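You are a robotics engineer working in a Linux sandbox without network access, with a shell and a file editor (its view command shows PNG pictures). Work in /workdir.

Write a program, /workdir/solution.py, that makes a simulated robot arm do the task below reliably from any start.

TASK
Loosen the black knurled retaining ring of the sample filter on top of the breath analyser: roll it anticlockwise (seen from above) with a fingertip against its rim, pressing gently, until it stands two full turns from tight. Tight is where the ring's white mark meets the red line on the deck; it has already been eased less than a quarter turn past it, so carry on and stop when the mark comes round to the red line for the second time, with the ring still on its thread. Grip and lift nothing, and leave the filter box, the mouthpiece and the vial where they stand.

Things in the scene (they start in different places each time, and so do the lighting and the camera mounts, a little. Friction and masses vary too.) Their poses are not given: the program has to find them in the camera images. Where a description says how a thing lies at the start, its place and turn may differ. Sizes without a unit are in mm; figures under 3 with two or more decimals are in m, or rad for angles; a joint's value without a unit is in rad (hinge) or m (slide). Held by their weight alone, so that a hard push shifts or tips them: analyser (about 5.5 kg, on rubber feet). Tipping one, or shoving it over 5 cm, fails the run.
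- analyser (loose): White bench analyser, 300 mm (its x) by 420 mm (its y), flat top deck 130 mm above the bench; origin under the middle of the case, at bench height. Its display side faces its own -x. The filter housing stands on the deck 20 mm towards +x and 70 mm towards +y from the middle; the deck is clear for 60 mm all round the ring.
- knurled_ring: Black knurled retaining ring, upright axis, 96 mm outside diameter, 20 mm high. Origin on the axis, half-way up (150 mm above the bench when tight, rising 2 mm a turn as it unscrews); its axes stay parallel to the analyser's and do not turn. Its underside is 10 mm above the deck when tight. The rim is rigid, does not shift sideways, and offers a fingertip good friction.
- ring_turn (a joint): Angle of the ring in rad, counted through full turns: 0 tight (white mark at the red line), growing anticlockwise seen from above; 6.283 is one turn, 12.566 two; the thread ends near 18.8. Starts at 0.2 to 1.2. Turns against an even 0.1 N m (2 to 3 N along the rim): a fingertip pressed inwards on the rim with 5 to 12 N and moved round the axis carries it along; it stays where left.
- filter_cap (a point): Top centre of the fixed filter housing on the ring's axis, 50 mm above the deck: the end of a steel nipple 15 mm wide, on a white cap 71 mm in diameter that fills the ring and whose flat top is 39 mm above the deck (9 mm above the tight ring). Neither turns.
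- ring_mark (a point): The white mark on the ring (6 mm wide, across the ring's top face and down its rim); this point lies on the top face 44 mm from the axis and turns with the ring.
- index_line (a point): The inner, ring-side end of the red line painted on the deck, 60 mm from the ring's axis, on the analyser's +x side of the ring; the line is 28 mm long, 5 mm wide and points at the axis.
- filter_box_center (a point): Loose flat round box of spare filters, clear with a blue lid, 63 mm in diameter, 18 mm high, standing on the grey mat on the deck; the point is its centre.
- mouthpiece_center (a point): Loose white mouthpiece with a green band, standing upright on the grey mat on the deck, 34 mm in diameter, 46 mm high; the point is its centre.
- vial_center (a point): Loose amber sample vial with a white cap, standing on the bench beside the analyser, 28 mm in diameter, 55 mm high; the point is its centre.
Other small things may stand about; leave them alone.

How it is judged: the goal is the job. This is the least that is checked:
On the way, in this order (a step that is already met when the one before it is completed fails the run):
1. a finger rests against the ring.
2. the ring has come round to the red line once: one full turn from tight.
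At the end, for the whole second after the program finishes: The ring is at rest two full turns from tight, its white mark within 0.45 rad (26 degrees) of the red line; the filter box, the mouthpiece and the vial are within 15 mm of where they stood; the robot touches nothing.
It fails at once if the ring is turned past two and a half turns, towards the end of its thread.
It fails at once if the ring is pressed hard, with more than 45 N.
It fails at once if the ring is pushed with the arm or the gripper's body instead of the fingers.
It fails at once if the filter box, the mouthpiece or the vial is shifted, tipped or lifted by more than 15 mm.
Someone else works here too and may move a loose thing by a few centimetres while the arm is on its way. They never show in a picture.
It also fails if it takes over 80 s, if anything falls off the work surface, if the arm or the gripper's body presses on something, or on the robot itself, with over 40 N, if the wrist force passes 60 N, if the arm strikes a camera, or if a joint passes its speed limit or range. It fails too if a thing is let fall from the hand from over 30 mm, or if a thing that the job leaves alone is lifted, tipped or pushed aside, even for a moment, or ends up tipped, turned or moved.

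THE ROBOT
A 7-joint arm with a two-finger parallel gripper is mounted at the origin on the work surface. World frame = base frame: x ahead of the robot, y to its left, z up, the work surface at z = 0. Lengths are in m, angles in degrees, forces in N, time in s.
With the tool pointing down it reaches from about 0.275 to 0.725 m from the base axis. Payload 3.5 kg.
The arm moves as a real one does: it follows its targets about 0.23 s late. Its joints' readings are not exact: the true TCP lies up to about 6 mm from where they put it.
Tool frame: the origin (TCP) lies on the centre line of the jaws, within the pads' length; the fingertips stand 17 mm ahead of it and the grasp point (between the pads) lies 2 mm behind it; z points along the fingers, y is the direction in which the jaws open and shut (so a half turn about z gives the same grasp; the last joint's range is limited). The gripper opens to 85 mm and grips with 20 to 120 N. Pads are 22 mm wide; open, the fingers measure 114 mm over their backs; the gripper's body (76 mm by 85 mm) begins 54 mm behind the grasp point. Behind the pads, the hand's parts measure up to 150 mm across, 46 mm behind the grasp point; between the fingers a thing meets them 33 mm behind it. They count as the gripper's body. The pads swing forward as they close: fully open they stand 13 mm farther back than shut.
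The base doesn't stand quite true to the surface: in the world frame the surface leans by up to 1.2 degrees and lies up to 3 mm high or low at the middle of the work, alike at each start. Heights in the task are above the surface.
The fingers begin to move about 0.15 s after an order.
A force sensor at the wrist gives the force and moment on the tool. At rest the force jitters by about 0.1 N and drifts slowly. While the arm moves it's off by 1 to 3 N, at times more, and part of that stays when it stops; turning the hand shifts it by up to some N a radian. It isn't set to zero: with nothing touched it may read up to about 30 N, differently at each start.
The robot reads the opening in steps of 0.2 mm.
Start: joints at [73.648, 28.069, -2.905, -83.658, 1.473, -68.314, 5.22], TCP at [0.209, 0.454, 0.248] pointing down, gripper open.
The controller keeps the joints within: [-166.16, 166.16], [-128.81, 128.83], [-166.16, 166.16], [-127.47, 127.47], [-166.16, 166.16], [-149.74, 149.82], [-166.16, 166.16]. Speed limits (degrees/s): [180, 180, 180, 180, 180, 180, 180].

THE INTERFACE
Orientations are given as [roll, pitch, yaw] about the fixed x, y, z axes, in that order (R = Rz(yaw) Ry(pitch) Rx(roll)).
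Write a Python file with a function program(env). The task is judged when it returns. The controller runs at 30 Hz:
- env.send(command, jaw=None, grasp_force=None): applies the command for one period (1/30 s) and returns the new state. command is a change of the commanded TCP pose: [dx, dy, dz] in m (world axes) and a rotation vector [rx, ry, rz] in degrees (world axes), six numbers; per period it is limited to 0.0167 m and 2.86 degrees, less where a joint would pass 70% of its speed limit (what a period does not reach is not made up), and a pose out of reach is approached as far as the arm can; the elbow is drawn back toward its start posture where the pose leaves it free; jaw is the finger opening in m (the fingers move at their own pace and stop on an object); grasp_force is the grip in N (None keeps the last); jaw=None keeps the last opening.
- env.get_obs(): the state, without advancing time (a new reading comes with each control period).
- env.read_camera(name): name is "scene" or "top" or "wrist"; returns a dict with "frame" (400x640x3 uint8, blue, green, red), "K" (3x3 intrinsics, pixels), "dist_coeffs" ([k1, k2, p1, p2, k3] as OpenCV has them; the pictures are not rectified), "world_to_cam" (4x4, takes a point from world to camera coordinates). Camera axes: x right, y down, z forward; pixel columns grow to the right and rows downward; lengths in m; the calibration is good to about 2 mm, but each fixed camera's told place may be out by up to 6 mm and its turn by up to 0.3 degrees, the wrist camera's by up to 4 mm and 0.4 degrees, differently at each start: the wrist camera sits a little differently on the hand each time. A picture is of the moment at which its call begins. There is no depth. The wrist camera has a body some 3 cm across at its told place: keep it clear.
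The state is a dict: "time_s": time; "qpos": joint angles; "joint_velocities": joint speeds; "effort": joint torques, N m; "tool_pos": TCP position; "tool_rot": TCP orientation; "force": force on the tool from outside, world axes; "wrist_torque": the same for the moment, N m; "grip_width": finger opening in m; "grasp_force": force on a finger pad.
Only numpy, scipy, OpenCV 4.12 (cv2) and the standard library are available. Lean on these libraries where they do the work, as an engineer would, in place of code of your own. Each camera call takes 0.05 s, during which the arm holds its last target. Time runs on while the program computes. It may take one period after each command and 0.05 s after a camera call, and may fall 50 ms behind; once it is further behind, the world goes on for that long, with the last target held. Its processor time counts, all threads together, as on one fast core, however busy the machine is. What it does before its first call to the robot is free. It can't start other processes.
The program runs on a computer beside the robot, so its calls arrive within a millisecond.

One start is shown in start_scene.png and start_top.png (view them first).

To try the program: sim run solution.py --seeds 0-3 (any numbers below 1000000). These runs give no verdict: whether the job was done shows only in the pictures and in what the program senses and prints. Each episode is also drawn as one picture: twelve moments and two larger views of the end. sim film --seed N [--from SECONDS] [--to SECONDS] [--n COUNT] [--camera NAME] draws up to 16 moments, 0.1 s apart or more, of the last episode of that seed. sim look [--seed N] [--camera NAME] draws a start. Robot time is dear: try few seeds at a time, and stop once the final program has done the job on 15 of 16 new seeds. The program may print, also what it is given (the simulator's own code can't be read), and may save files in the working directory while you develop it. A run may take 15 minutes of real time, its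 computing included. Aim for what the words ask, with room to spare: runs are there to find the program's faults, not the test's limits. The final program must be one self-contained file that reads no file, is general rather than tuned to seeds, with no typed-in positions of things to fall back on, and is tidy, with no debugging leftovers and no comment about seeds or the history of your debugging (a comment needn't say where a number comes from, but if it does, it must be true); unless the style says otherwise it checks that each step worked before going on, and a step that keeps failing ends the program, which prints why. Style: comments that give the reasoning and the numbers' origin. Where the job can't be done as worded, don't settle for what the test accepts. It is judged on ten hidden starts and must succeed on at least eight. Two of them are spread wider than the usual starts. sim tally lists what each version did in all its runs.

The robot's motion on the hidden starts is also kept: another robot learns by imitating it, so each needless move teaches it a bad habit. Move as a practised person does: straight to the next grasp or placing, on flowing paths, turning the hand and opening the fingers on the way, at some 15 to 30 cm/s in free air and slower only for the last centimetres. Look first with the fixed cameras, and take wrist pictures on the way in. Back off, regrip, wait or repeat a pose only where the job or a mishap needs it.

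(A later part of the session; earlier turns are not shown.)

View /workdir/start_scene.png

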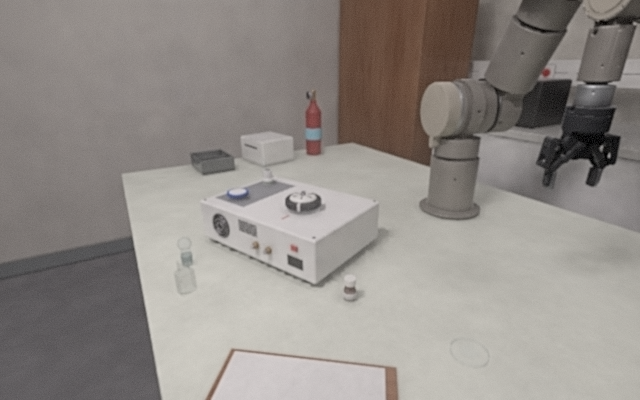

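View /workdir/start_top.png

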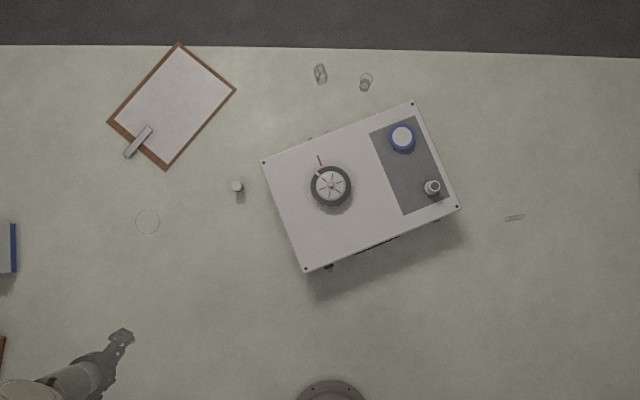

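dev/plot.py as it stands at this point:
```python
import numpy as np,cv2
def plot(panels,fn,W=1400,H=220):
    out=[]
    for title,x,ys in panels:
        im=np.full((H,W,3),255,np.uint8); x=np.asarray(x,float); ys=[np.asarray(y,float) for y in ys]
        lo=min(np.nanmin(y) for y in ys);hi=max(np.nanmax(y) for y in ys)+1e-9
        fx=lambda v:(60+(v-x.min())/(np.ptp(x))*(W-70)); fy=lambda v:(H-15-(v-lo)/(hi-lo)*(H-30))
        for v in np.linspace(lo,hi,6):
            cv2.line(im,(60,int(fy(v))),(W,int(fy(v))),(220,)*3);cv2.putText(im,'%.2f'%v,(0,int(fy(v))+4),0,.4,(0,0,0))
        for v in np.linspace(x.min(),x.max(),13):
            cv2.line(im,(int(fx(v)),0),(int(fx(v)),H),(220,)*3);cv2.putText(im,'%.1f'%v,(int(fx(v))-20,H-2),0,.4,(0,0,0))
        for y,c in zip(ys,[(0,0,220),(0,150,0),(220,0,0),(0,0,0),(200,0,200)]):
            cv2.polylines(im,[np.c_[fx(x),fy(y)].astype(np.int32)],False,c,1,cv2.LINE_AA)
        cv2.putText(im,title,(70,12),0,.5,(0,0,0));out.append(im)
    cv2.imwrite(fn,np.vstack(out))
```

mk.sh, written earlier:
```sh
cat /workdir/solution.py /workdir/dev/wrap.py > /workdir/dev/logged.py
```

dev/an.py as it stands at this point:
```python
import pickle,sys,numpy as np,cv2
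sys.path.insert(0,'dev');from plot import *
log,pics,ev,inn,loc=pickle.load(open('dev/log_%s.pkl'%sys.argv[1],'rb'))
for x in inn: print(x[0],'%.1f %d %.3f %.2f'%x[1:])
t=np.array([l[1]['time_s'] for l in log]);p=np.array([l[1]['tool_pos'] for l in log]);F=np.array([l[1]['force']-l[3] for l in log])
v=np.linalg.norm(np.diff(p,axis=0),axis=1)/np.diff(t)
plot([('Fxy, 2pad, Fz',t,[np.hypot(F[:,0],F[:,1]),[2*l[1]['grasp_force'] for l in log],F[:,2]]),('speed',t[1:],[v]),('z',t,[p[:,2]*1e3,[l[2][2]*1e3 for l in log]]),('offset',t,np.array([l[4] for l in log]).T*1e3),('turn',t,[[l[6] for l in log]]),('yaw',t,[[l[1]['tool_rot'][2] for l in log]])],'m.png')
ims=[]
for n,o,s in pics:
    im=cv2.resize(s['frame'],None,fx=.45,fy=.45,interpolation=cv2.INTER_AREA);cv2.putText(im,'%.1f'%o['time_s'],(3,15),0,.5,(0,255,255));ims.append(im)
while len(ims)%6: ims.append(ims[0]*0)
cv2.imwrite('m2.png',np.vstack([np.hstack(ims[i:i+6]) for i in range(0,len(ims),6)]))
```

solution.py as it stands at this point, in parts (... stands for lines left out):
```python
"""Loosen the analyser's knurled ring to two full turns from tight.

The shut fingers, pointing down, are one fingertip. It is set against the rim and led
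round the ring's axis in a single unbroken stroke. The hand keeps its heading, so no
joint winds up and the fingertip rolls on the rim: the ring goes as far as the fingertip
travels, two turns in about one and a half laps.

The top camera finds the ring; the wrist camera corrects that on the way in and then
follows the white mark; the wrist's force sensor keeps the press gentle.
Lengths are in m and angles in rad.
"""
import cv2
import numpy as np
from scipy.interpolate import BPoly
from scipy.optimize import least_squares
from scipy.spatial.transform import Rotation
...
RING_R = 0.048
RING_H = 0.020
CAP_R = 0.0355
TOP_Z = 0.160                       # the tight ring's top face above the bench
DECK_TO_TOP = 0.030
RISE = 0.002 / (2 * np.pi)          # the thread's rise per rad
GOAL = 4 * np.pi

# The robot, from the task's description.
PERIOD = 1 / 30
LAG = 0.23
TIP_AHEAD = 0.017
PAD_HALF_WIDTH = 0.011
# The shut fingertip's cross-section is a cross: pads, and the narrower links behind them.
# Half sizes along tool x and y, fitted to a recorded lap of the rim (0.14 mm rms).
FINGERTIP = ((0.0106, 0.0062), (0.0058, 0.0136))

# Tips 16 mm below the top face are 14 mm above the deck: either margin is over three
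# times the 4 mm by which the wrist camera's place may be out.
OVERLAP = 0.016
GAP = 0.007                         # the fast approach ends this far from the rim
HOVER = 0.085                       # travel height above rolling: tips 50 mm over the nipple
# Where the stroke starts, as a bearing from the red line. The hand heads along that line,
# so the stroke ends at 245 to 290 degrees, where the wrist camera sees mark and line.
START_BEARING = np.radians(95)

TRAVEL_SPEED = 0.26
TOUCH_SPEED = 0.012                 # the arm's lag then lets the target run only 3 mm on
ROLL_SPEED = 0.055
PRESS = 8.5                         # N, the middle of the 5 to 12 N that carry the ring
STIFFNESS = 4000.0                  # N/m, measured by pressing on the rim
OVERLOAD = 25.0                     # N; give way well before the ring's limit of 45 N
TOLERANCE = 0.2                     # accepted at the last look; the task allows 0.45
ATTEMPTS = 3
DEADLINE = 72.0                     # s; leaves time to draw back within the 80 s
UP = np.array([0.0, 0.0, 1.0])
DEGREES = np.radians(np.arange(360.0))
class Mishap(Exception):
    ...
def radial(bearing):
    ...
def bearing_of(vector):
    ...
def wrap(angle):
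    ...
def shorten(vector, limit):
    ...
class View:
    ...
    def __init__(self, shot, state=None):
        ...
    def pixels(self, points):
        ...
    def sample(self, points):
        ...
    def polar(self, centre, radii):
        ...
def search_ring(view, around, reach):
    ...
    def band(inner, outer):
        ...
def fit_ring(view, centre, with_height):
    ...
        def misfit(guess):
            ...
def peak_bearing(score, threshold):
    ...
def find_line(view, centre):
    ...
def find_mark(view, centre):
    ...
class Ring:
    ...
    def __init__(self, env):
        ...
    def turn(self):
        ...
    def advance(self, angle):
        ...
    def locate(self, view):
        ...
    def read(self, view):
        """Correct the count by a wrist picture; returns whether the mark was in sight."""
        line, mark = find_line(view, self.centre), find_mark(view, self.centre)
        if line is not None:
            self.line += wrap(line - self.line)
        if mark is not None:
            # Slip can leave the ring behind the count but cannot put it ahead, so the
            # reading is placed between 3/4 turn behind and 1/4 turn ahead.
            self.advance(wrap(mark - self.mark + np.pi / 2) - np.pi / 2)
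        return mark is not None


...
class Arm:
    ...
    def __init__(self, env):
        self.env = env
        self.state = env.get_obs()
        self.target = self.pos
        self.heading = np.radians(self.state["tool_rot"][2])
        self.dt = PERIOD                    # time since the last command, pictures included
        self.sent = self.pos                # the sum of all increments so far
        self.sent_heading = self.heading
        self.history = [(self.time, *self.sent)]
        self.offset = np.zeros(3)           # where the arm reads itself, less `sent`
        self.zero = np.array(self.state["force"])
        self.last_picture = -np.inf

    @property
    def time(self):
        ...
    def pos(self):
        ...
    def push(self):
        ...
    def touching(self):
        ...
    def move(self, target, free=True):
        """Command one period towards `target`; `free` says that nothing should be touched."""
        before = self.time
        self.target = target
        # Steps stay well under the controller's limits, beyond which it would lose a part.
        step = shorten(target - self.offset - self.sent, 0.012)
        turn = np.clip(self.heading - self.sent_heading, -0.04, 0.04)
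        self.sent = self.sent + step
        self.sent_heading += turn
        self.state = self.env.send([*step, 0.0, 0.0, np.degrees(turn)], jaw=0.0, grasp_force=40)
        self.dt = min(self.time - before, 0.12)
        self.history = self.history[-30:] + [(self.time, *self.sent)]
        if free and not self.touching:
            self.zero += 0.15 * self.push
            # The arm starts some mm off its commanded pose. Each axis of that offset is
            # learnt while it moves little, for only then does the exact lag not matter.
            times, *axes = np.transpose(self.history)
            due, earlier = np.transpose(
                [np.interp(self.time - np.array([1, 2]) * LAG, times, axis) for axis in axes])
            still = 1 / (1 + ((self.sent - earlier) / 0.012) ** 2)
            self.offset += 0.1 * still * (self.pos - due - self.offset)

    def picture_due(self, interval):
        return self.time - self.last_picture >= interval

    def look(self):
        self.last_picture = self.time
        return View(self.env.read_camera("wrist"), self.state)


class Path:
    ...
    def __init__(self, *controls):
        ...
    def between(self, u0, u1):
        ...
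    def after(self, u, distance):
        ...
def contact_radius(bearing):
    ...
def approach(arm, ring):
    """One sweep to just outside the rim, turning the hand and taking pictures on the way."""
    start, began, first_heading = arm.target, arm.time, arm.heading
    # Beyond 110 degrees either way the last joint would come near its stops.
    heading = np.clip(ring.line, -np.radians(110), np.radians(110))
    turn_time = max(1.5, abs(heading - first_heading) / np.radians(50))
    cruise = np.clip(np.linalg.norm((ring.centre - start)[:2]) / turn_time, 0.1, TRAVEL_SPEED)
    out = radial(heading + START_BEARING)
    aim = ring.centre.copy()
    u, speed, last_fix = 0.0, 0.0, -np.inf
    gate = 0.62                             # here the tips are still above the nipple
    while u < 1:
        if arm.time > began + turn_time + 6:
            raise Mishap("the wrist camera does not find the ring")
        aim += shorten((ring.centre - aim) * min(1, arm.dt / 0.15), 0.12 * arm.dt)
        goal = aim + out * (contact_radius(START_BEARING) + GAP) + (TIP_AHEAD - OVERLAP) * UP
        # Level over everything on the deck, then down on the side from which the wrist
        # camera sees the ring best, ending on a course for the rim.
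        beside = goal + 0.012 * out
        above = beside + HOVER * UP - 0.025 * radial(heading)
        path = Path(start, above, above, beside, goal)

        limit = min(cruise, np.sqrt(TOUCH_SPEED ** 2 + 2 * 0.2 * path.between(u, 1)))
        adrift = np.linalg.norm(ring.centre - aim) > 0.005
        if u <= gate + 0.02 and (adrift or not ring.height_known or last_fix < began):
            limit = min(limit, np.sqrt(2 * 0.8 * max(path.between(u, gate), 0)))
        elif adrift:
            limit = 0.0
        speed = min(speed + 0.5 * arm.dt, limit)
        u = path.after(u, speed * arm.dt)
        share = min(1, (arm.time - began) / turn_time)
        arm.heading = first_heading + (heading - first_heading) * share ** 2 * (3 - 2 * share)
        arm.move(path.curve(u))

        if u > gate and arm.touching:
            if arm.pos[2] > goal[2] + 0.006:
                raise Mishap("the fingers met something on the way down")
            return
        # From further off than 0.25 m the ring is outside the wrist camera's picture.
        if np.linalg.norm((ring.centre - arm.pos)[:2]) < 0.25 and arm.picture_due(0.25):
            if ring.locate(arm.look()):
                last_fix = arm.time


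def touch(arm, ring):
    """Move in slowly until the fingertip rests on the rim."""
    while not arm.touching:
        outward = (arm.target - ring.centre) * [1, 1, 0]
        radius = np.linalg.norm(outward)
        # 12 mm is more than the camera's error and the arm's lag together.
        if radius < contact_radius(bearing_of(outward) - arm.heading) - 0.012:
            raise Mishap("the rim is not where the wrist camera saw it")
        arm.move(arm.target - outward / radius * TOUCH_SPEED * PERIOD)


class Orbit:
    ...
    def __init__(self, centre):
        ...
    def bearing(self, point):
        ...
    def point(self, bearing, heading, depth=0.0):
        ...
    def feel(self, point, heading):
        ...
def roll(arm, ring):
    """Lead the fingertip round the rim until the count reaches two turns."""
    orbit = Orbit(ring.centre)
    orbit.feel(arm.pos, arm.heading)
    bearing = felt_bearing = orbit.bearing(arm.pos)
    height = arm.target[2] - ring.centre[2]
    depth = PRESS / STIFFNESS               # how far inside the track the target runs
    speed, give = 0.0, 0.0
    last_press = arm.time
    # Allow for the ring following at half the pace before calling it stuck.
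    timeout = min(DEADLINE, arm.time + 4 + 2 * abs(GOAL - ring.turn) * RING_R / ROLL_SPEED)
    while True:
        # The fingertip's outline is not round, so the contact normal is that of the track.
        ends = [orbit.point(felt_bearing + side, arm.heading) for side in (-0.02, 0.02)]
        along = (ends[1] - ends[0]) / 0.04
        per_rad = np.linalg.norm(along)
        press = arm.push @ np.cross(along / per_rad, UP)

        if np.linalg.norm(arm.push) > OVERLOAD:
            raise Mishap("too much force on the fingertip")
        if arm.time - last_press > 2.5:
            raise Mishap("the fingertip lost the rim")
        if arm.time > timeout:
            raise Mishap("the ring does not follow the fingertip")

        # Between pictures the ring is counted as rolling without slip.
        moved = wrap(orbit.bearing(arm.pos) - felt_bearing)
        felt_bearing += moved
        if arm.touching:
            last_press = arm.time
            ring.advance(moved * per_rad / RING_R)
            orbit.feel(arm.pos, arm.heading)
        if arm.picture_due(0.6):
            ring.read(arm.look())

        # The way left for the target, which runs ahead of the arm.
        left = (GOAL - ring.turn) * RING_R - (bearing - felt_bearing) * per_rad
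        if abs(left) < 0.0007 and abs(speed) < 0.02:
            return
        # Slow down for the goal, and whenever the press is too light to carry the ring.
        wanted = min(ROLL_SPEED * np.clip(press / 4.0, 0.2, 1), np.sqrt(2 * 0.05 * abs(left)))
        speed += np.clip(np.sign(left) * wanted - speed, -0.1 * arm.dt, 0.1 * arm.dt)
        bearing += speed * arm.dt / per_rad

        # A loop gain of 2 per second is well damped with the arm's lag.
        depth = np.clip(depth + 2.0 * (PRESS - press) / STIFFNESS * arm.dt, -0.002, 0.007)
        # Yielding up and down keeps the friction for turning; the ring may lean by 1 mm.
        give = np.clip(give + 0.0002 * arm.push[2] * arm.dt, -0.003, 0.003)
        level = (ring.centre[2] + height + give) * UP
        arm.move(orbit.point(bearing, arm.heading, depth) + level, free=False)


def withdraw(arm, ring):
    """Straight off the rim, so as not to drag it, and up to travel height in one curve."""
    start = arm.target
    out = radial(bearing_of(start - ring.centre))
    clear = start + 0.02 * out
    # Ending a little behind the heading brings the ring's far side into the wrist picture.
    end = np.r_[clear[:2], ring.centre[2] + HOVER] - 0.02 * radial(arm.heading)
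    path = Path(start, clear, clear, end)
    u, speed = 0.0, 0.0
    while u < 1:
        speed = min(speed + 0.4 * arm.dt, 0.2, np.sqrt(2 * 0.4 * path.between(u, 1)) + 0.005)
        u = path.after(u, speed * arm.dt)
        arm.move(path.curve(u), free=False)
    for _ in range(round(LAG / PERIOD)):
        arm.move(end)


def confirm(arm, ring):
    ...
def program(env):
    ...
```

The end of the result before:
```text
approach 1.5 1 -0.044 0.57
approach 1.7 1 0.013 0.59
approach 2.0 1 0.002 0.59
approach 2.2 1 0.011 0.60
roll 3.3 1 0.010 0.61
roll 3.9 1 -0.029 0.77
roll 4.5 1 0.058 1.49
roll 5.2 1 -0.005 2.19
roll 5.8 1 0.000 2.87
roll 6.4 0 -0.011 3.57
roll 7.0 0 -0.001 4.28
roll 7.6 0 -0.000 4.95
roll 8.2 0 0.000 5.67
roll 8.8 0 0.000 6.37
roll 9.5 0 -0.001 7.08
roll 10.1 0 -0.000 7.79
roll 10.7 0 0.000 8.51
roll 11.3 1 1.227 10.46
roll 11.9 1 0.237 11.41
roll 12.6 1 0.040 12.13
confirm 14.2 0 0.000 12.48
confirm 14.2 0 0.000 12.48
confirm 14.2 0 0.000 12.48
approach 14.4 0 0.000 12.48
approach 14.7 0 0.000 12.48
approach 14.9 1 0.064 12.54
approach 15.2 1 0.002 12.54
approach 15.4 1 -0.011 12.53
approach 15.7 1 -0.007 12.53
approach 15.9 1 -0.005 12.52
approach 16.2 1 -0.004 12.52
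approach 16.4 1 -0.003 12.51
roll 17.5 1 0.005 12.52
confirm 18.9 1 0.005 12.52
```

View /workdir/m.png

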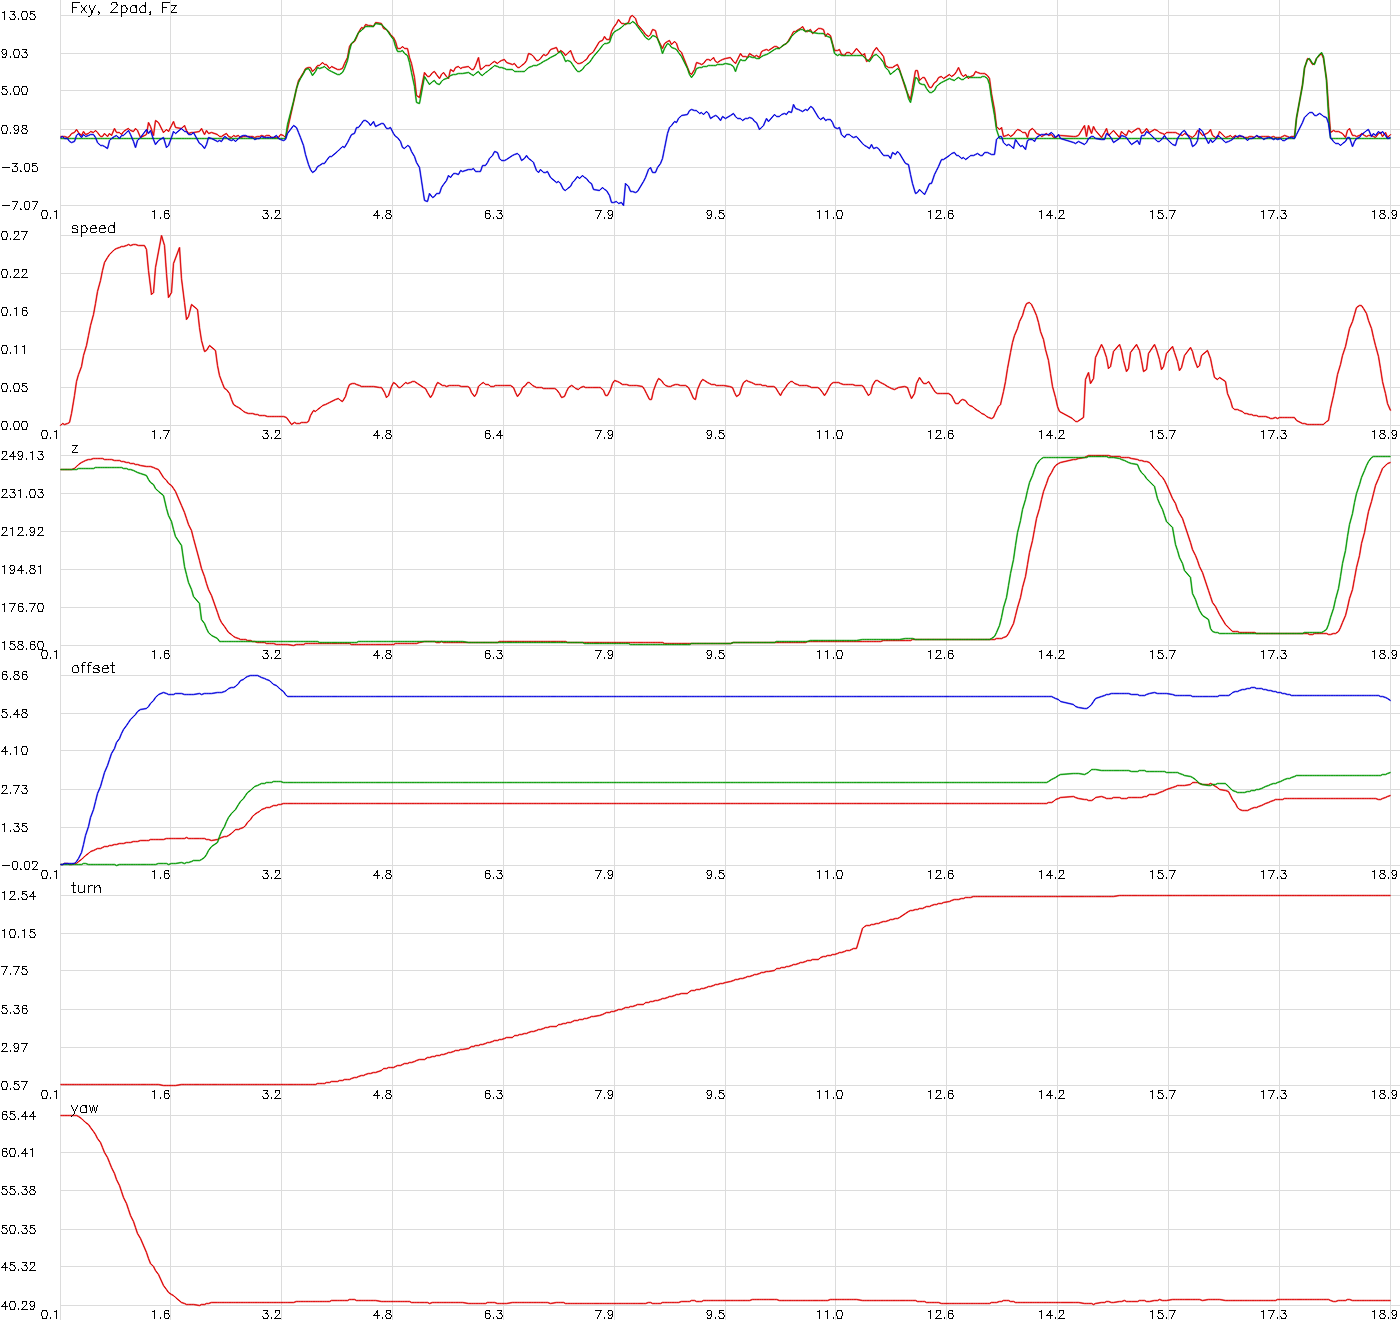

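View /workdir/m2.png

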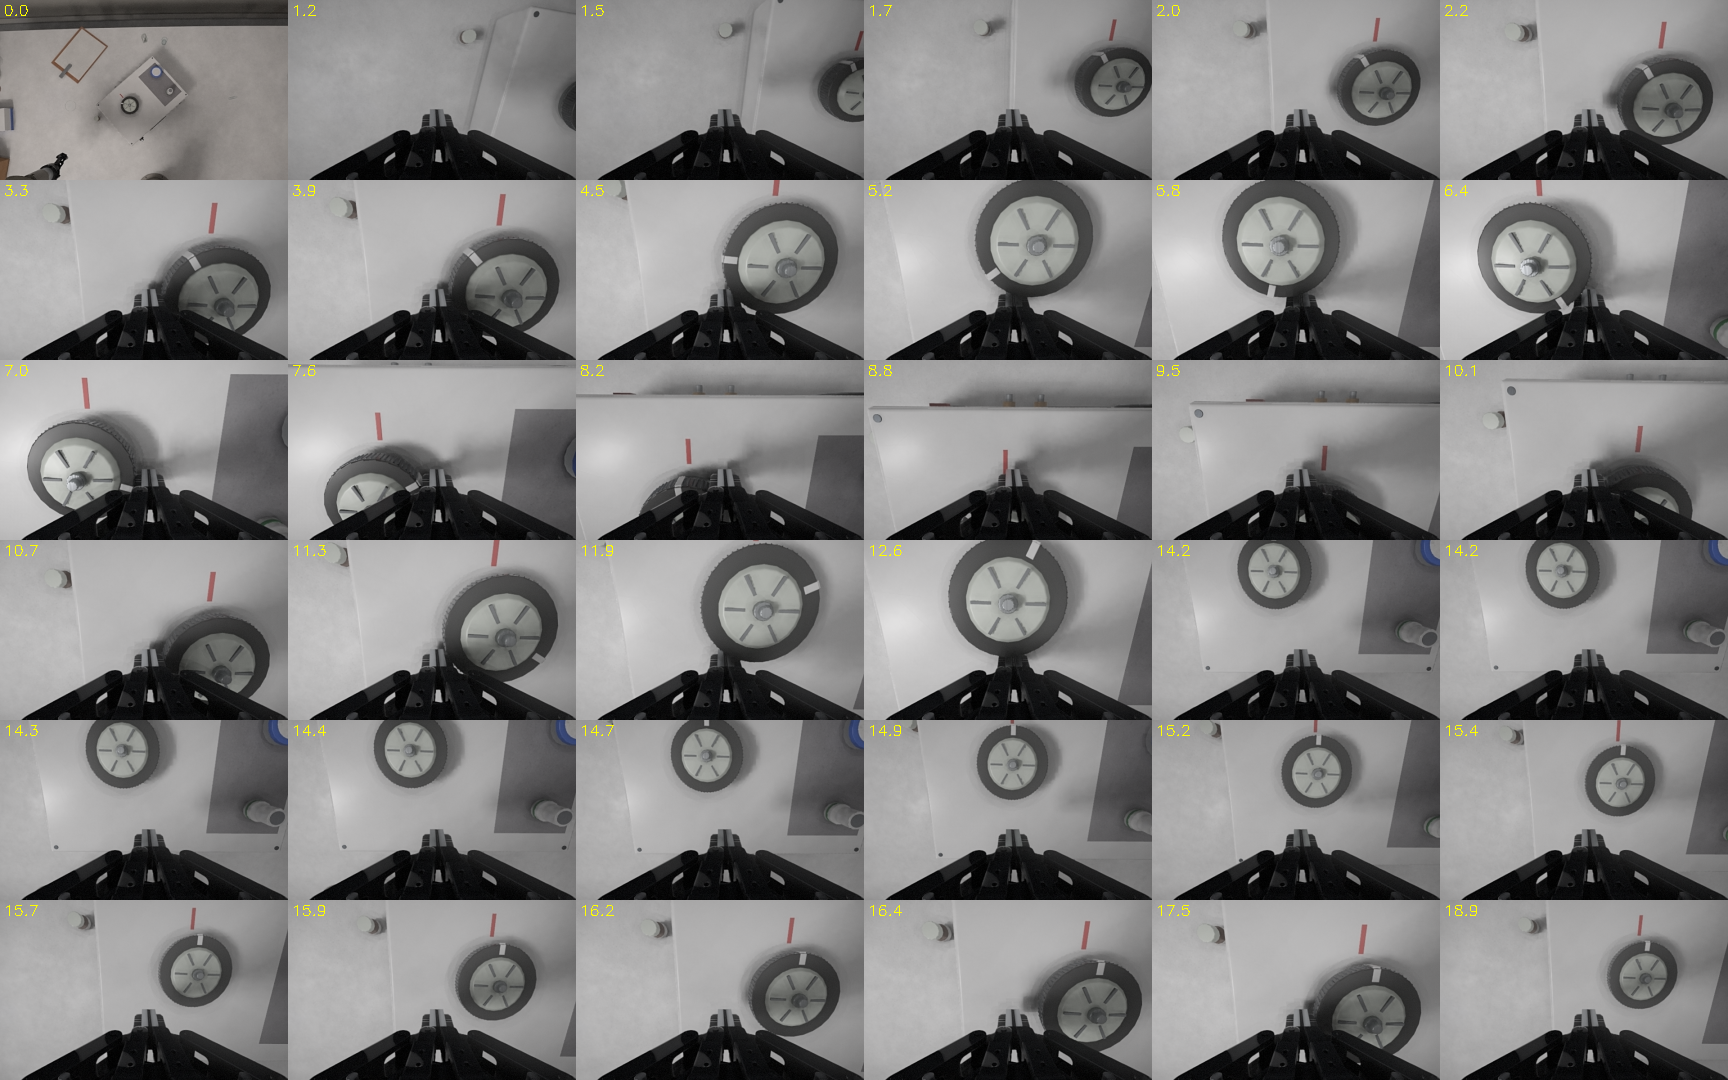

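```bash
cd /workdir; python3 - <<'E'
s=open('solution.py').read()
def R(a,b):
    global s
    assert s.count(a)==1,(s.count(a),a); s=s.replace(a,b)
R('''the ring goes as far as the fingertip
travels, two turns in about one and a half laps.''','''the ring goes about as far as the
fingertip travels, two turns in under one and a half laps.''')
R('''LAG = 0.23
''','''LAG = 0.23
PICTURE_TIME = 0.05
''')
R('''# so the stroke ends at 245 to 290 degrees, where the wrist camera sees mark and line.
START_BEARING = np.radians(95)
''','''# so the stroke ends at some 200 to 280 degrees, where the wrist camera sees the mark.
START_BEARING = np.radians(115)
# Rim travel per fingertip travel. Over a lap it was measured at 0.9 to 1.2, so it only
# bridges the part of each lap in which the hand hides the mark.
CARRY = 1.1
''')
R('''            # Slip can leave the ring behind the count but cannot put it ahead, so the
            # reading is placed between 3/4 turn behind and 1/4 turn ahead.
            self.advance(wrap(mark - self.mark + np.pi / 2) - np.pi / 2)
''','''            # The count supplies the whole turns, so it need only be right to half a turn.
            self.advance(wrap(mark - self.mark))
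''')
R('''        self.dt = PERIOD                    # time since the last command, pictures included
''','')
R('''        self.last_picture = -np.inf
''','''        self.last_picture = -np.inf
        self.picture_next = False
''')
R('''        before = self.time
''','')
R('''        self.dt = min(self.time - before, 0.12)
''','')
R('''    def picture_due(self, interval):
        return self.time - self.last_picture >= interval
''','''    def pace(self, interval, wanted=True):
        """Decide whether a picture follows the next command; return the time it must cover.

        The target is held during a picture. Making up half of that time before it and
        half after it keeps the arm's speed nearly even.
        """
        picture_before = self.picture_next
        self.picture_next = bool(wanted and self.time - self.last_picture >= interval)
        return PERIOD + PICTURE_TIME / 2 * (picture_before + self.picture_next)
''')
R('''        aim += shorten((ring.centre - aim) * min(1, arm.dt / 0.15), 0.12 * arm.dt)
''','''        # From further off than 0.2 m the ring is outside the wrist camera's picture.
        dt = arm.pace(0.25, np.linalg.norm((ring.centre - arm.pos)[:2]) < 0.2)
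        # The aim glides after each new sighting, so that the path bends without a jerk.
        aim += shorten((ring.centre - aim) * dt / 0.15, 0.12 * dt)
''')
R('''        # From further off than 0.25 m the ring is outside the wrist camera's picture.
        if np.linalg.norm((ring.centre - arm.pos)[:2]) < 0.25 and arm.picture_due(0.25):
            if ring.locate(arm.look()):
                last_fix = arm.time
''','''        if arm.picture_next and ring.locate(arm.look()):
            sighted = ring.height_known
''')
R("u, speed, last_fix = 0.0, 0.0, -np.inf","u, speed, sighted = 0.0, 0.0, False")
R('''        adrift = np.linalg.norm(ring.centre - aim) > 0.005
        if u <= gate + 0.02 and (adrift or not ring.height_known or last_fix < began):
            limit = min(limit, np.sqrt(2 * 0.8 * max(path.between(u, gate), 0)))
        elif adrift:
            limit = 0.0
''','''        # Go no lower than the gate while the ring is unseen or the aim has yet to catch up.
        if not sighted or np.linalg.norm(ring.centre - aim) > 0.006:
            limit = min(limit, np.sqrt(2 * 0.8 * max(path.between(u, gate), 0)))
''')
R("if u > gate and arm.touching:","if u > gate + 0.05 and arm.touching:")
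R('''    while not arm.touching:
        outward''','''    while not arm.touching:
        if arm.picture_next:
            ring.locate(arm.look())
        dt = arm.pace(0.5)
        outward''')
R("TOUCH_SPEED * PERIOD)","TOUCH_SPEED * dt)")
R('''        if arm.picture_next:
            ring.locate(arm.look())
        dt = arm.pace(0.5)
''','''        dt = arm.pace(0.5)
''')
R('''TOUCH_SPEED * dt)
''','''TOUCH_SPEED * dt)
        if arm.picture_next and not arm.touching:
            ring.locate(arm.look())
''')
R("        # Between pictures the ring is counted as rolling without slip.\n","        # Between sightings of the mark the ring is counted on by the fingertip's travel.\n")
R("ring.advance(moved * per_rad / RING_R)","ring.advance(moved * per_rad * CARRY / RING_R)")
R('''        if arm.picture_due(0.6):
            ring.read(arm.look())
''','''        if arm.picture_next:
            ring.read(arm.look())
        dt = arm.pace(0.4)
''')
R("left = (GOAL - ring.turn) * RING_R - ","left = (GOAL - ring.turn) * RING_R / CARRY - ")
R('''        # A loop gain of 2 per second is well damped with the arm's lag.
        depth = np.clip(depth + 2.0 * (PRESS - press) / STIFFNESS * arm.dt, -0.002, 0.007)
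''','''        # Proportional and integral control of the press. The loop gains, 0.4 and 2.5 per
        # second, leave it well damped with the arm's lag.
        shortfall = (PRESS - press) / STIFFNESS
        depth = np.clip(depth + 2.5 * shortfall * dt, -0.002, 0.007)
''')
R("arm.heading, depth) + level","arm.heading, depth + 0.4 * shortfall) + level")
R("depth = PRESS / STIFFNESS               # how","depth = 0.5 * PRESS / STIFFNESS         # how")
R("0.0002 * arm.push[2]","0.0003 * arm.push[2]")
R('''    # Ending a little behind the heading brings the ring's far side into the wrist picture.
    end = np.r_[clear[:2], ring.centre[2] + HOVER] - 0.02 * radial(arm.heading)
    path = Path(start, clear, clear, end)
''','''    above = np.r_[clear[:2], ring.centre[2] + HOVER]
    # From 40 mm behind the axis the whole ring is in the wrist picture.
    ahead = radial(arm.heading)
    end = above - ahead * ((above - ring.centre) @ ahead + 0.04)
    path = Path(start, clear, clear, above, end)
''')
R('''speed = min(speed + 0.4 * arm.dt, 0.2, np.sqrt(2 * 0.4 * path.between(u, 1)) + 0.005)
        u = path.after(u, speed * arm.dt)''','''speed = min(speed + 0.4 * PERIOD, 0.2, np.sqrt(2 * 0.4 * path.between(u, 1)) + 0.005)
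        u = path.after(u, speed * PERIOD)''')
s=s.replace('arm.dt','dt')
open('solution.py','w').write(s)
E
cat >> dev/wrap.py <<'E'
            e=[l for l in log if l[0]=='roll'][-1];d=e[1]['tool_pos']-e[5];print('end bearing %.0f'%((np.degrees(np.arctan2(d[1],d[0]))-e[1]['tool_rot'][2])%360),'q7 %.0f'%e[1]['qpos'][6],'seen',''.join('x' if x[2] else '.' for x in inn if x[0]=='roll'))
E
sh dev/mk.sh; sim run dev/logged.py --seeds 2-4
```

```text
seed 2: ran (15.5 s)
  peaks (forces smoothed over 0.04 s; joint_speed as a share of its limit): {'wrist_N': 12.6, 'joint_speed': 0.19}
  printed:
    Done: the ring stands 1.998 turns from tight.
    log 3
    approach@0.1 touch@2.7 roll@3.5 withdraw@13.0 confirm@14.2 turn0 0.89 top [0.574 0.096 0.16 ]
    fixes 1.8:- 2.0:[-4 -5 -3] 2.3:[-4 -4 -2] 2.6:[-5 -4 -2] 3.1:[-5 -4 -1]
    pad press pct0/5/50/95/100 [ 4.6  5.5  8.6 10.4 11.7] |Fxy| [ 5.1  6.1  9.  11.1 12.2] fz -5.3..3.8
    innov sum 0.51 max 0.70 last [ 0.031  0.007 -0.041  0.091]
    end bearing 208 q7 6 seen xxxxx............xxxx
seed 3: ran (15.93 s)
  peaks (forces smoothed over 0.04 s; joint_speed as a share of its limit): {'wrist_N': 14.71, 'joint_speed': 0.2}
  printed:
    Done: the ring stands 1.999 turns from tight.
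    log 1
    approach@0.1 touch@3.1 roll@3.9 withdraw@13.4 confirm@14.6 turn0 0.85 top [0.649 0.006 0.16 ]
    fixes 2.2:- 2.5:[ 3 -1 -2] 2.8:[ 3  0 -1] 3.1:[2 0 0] 3.6:[ 2 -1 -1]
    pad press pct0/5/50/95/100 [ 4.3  5.3  8.4 11.9 14. ] |Fxy| [ 5.1  5.9  8.6 12.3 15.2] fz -5.5..3.1
    innov sum 0.55 max 0.75 last [-0.041  0.015 -0.045  0.073]
    end bearing 208 q7 1 seen xxxxx............xxxx
seed 4: ran (15.95 s)
  peaks (forces smoothed over 0.04 s; joint_speed as a share of its limit): {'wrist_N': 12.94, 'joint_speed': 0.19}
  printed:
    Done: the ring stands 1.991 turns from tight.
    log 2
    approach@0.1 touch@3.4 roll@4.2 withdraw@13.4 confirm@14.6 turn0 1.13 top [0.634 0.035 0.16 ]
    fixes 2.1:- 2.4:[ 9 -3  0] 2.7:[ 7 -6 -5] 3.0:[ 7 -6 -5] 3.2:[ 7 -6 -5] 3.8:[ 7 -6 -5]
    pad press pct0/5/50/95/100 [ 4.8  5.6  8.8 11.6 12.3] |Fxy| [ 5.4  6.3  9.1 12.  12.8] fz -5.6..3.0
    innov sum 0.61 max 0.40 last [ 0.1   -0.015  0.     0.061]
    end bearing 192 q7 28 seen xxxx.....x.......xxx.
seed 2 drawn, picture: /workdir/pics/film_7_2.png
seed 3 drawn, picture: /workdir/pics/film_7_3.png
seed 4 drawn, picture: /workdir/pics/film_7_4.png
3 run
```

```bash
cd /workdir; python3 dev/an.py 1
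```

View /workdir/m.png

View /workdir/m2.png

View /workdir/pics/film_7_3.png

```text
approach 2.5 1 -0.025 0.82
approach 2.8 1 0.013 0.84
approach 3.1 1 0.008 0.84
touch 3.6 1 0.001 0.85
roll 4.1 1 0.002 0.85
roll 4.5 1 -0.054 1.03
roll 5.0 1 -0.028 1.50
roll 5.4 1 -0.014 2.07
roll 5.9 1 -0.016 2.63
roll 6.3 0 0.000 3.20
roll 6.8 0 -0.006 3.77
roll 7.2 0 0.001 4.32
roll 7.7 0 0.000 4.85
roll 8.1 0 0.001 5.38
roll 8.6 0 0.000 5.93
roll 9.0 0 -0.002 6.50
roll 9.5 0 -0.002 7.06
roll 9.9 0 -0.007 7.66
roll 10.4 0 -0.004 8.26
roll 10.8 0 -0.000 8.83
roll 11.3 0 0.001 9.40
roll 11.7 1 0.752 10.72
roll 12.2 1 -0.041 11.24
roll 12.6 1 0.015 11.84
roll 13.1 1 -0.045 12.27
confirm 14.6 1 0.073 12.56
```

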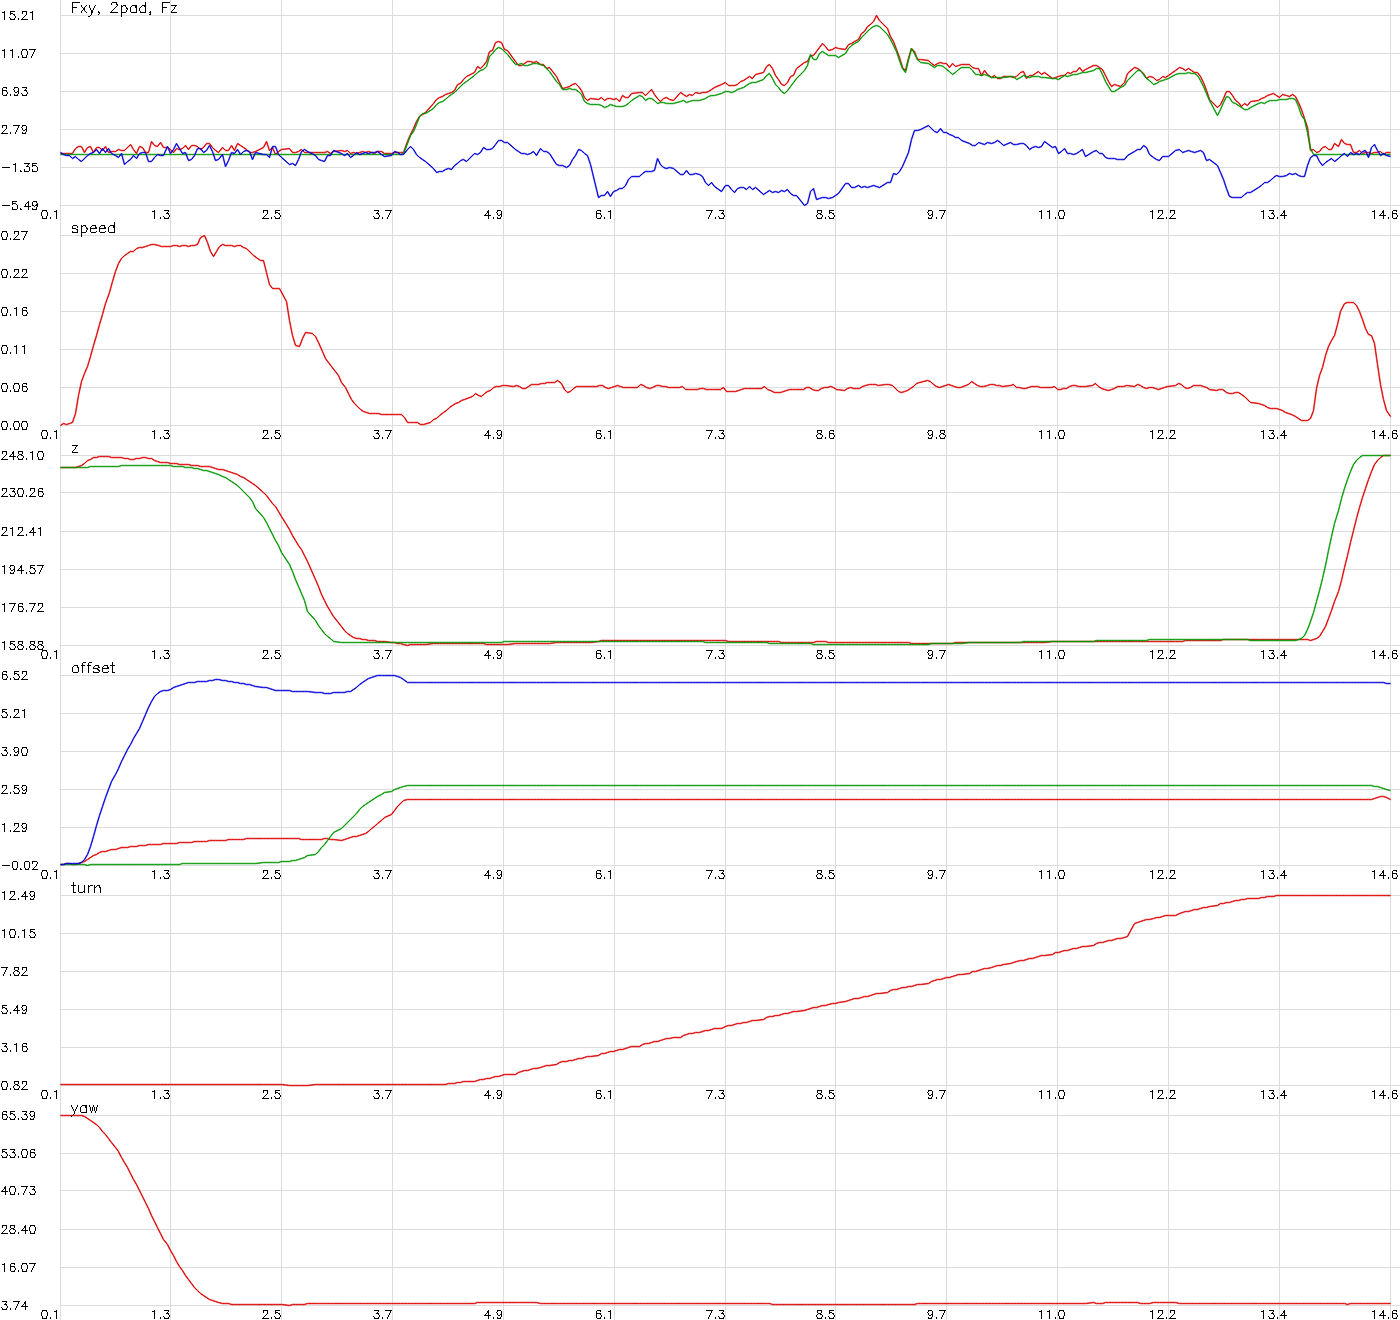

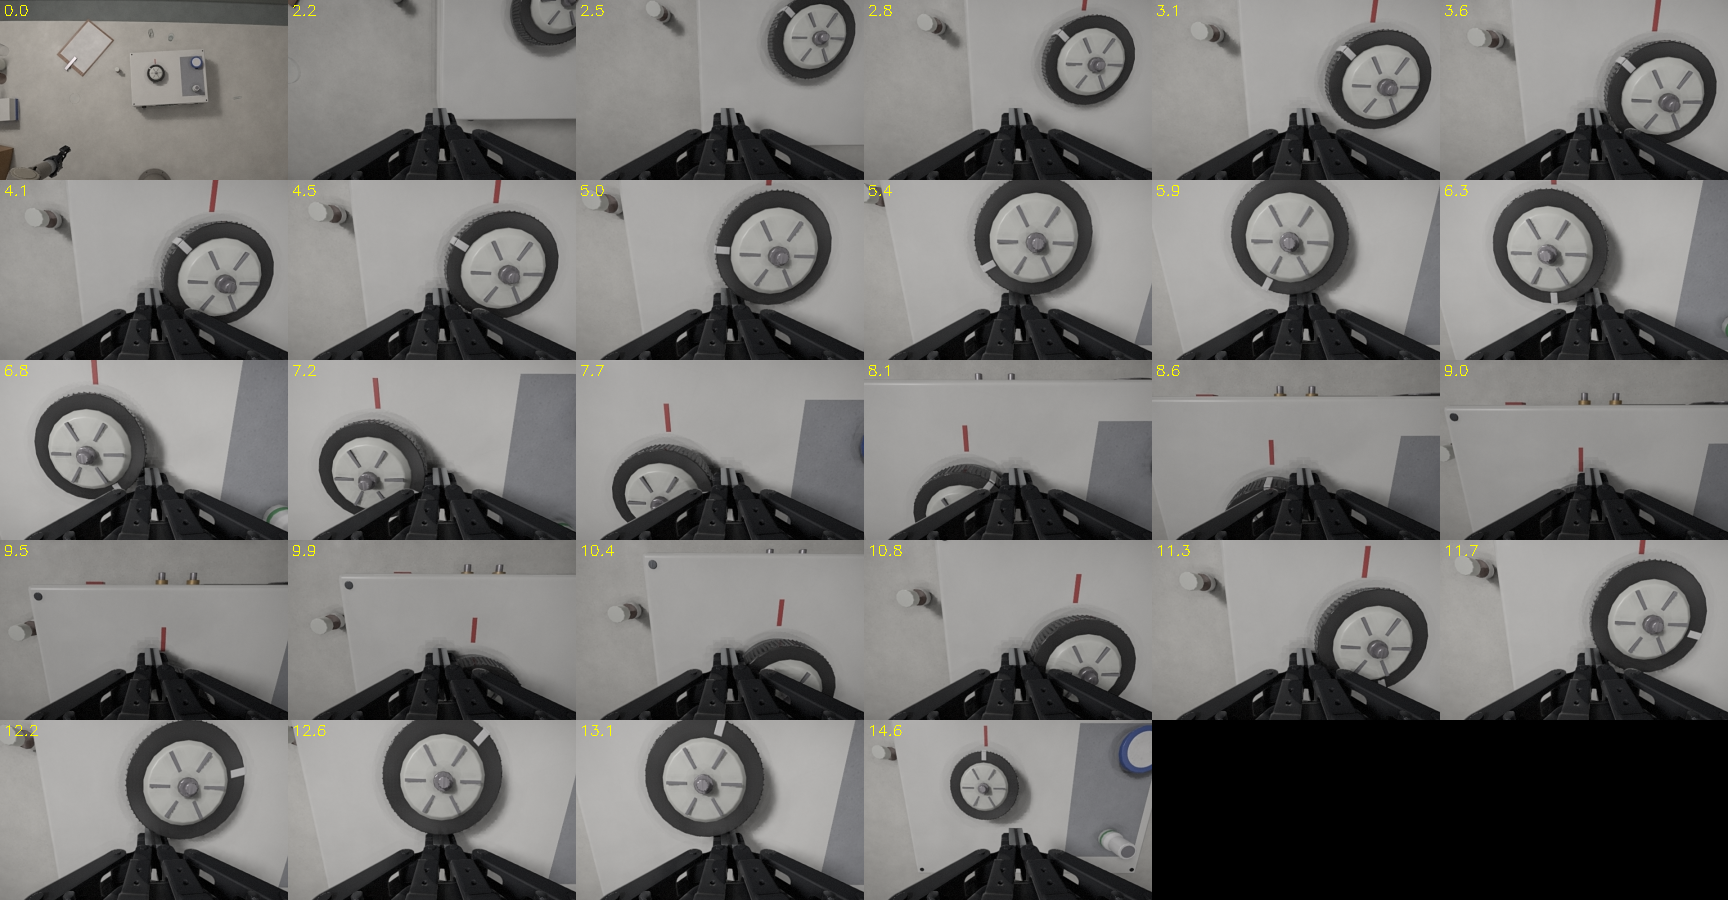

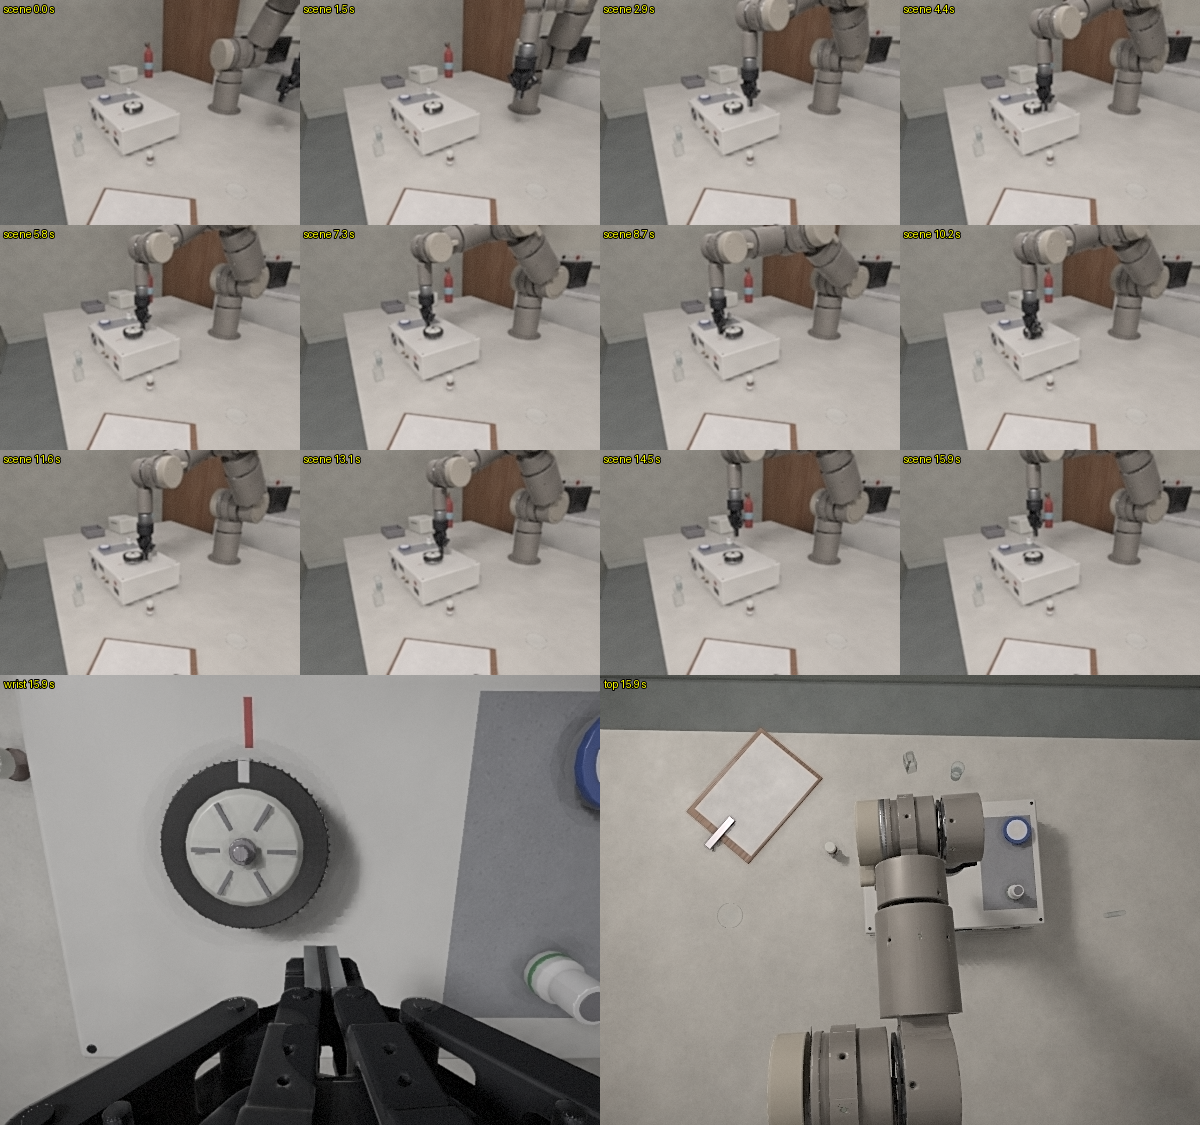

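```bash
cd /workdir; cat > dev/an2.py <<'E'
import pickle,sys,numpy as np,cv2
sys.path.insert(0,'dev');sys.path.insert(0,'.');from plot import *
from solution import *
P=[]
for k in sys.argv[1:]:
    log,pics,ev,inn,loc=pickle.load(open('dev/log_%s.pkl'%k,'rb'))
    L=[l for l in log if l[0]=='roll'];h=np.radians(L[0][1]['tool_rot'][2])
    p=np.array([l[1]['tool_pos'] for l in L]);c=np.array([l[2] for l in L]);t=np.array([l[1]['time_s'] for l in L])
    def res(q,p):
        d=p[:,:2]-q[:2];return (np.hypot(*d.T)-[contact_radius(a-h) for a in np.arctan2(d[:,1],d[:,0])]-q[2])*1e3
    r=least_squares(res,[*L[0][5][:2],0],args=(p,),x_scale=1e-3);print(k,(r.x[:2]-L[0][5][:2])*1e3,r.x[2]*1e3,r.fun.std())
    i=np.hypot(p[:,0],p[:,1]).argmax();print(' far',np.hypot(*p[i,:2]),L[i][1]['qpos'].round(1))
    d=p[:,:2]-r.x[:2];a=np.degrees(np.unwrap(np.arctan2(d[:,1],d[:,0])))
    dep=-res(r.x,c);dep=np.interp(t-0.2,t,dep)
    P.append(('press, depth cmd (mm), 5*meas res',a,[[2*l[1]['grasp_force'] for l in L],dep,r.fun*5]))
plot(P,'m.png',H=300)
E
python3 dev/an2.py 0 1 2 3
for s in $(seq 100 139); do sim look --seed $s --camera top; done | awk '{print $2}' > dev/looks.txt
python3 - <<'E'
import sys,pickle,cv2,numpy as np
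sys.path.insert(0,'/workdir');from solution import *
d=pickle.load(open('/workdir/dev/d_2779.pkl','rb'))['top']
class E:
    def read_camera(s,n): return dict(d,frame=s.f)
e=E();out=[]
for f in open('/workdir/dev/looks.txt').read().split():
    e.f=cv2.imread(f)
    try: r=Ring(e);out.append([*r.centre[:2],np.hypot(*r.centre[:2]),np.degrees(r.line),r.turn])
    except Mishap as m: print(f,m)
np.set_printoptions(precision=3,suppress=True);o=np.array(out);print(len(o),o.min(0),o.max(0),np.sort(o[:,2]))
E
```

View /workdir/m.png

```text
0 [ 2.16804351 -0.52519093] -0.10153431061272912 0.22085358070480757
 far 0.5745141962781973 [ 19.7  41.4  -0.  -76.2  -0.1 -61.9 -20.9]
1 [-0.66500489  0.6711637 ] -0.26359694036508335 0.15253834648538017
 far 0.7088157412317325 [ -0.1  58.1  15.8 -39.6 -13.7 -82.9   6. ]
2 [-1.30536618  0.18877338] -0.0937845685060689 0.18975562061179715
 far 0.7001181091451589 [  2.5  56.7  14.1 -43.3 -12.2 -80.4  30. ]
3 [2.79027019 1.48199929] -0.12585339691333772 0.1237436124788501
 far 0.6383178089999775 [ 12.2  48.2   5.8 -61.7  -4.8 -69.9  12. ]
/workdir/pics/look_39.png the top camera does not show the ring with its mark and the red line
39 [  0.438  -0.118   0.46  -37.693   0.205] [ 0.679  0.224  0.681 49.668  1.165] [0.46  0.469 0.487 0.499 0.508 0.514 0.517 0.517 0.535 0.535 0.535 0.537
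 0.545 0.545 0.55  0.551 0.552 0.558 0.56  0.567 0.567 0.568 0.58  0.581
 0.584 0.588 0.605 0.607 0.612 0.615 0.622 0.624 0.631 0.645 0.65  0.655
 0.664 0.672 0.681]
```

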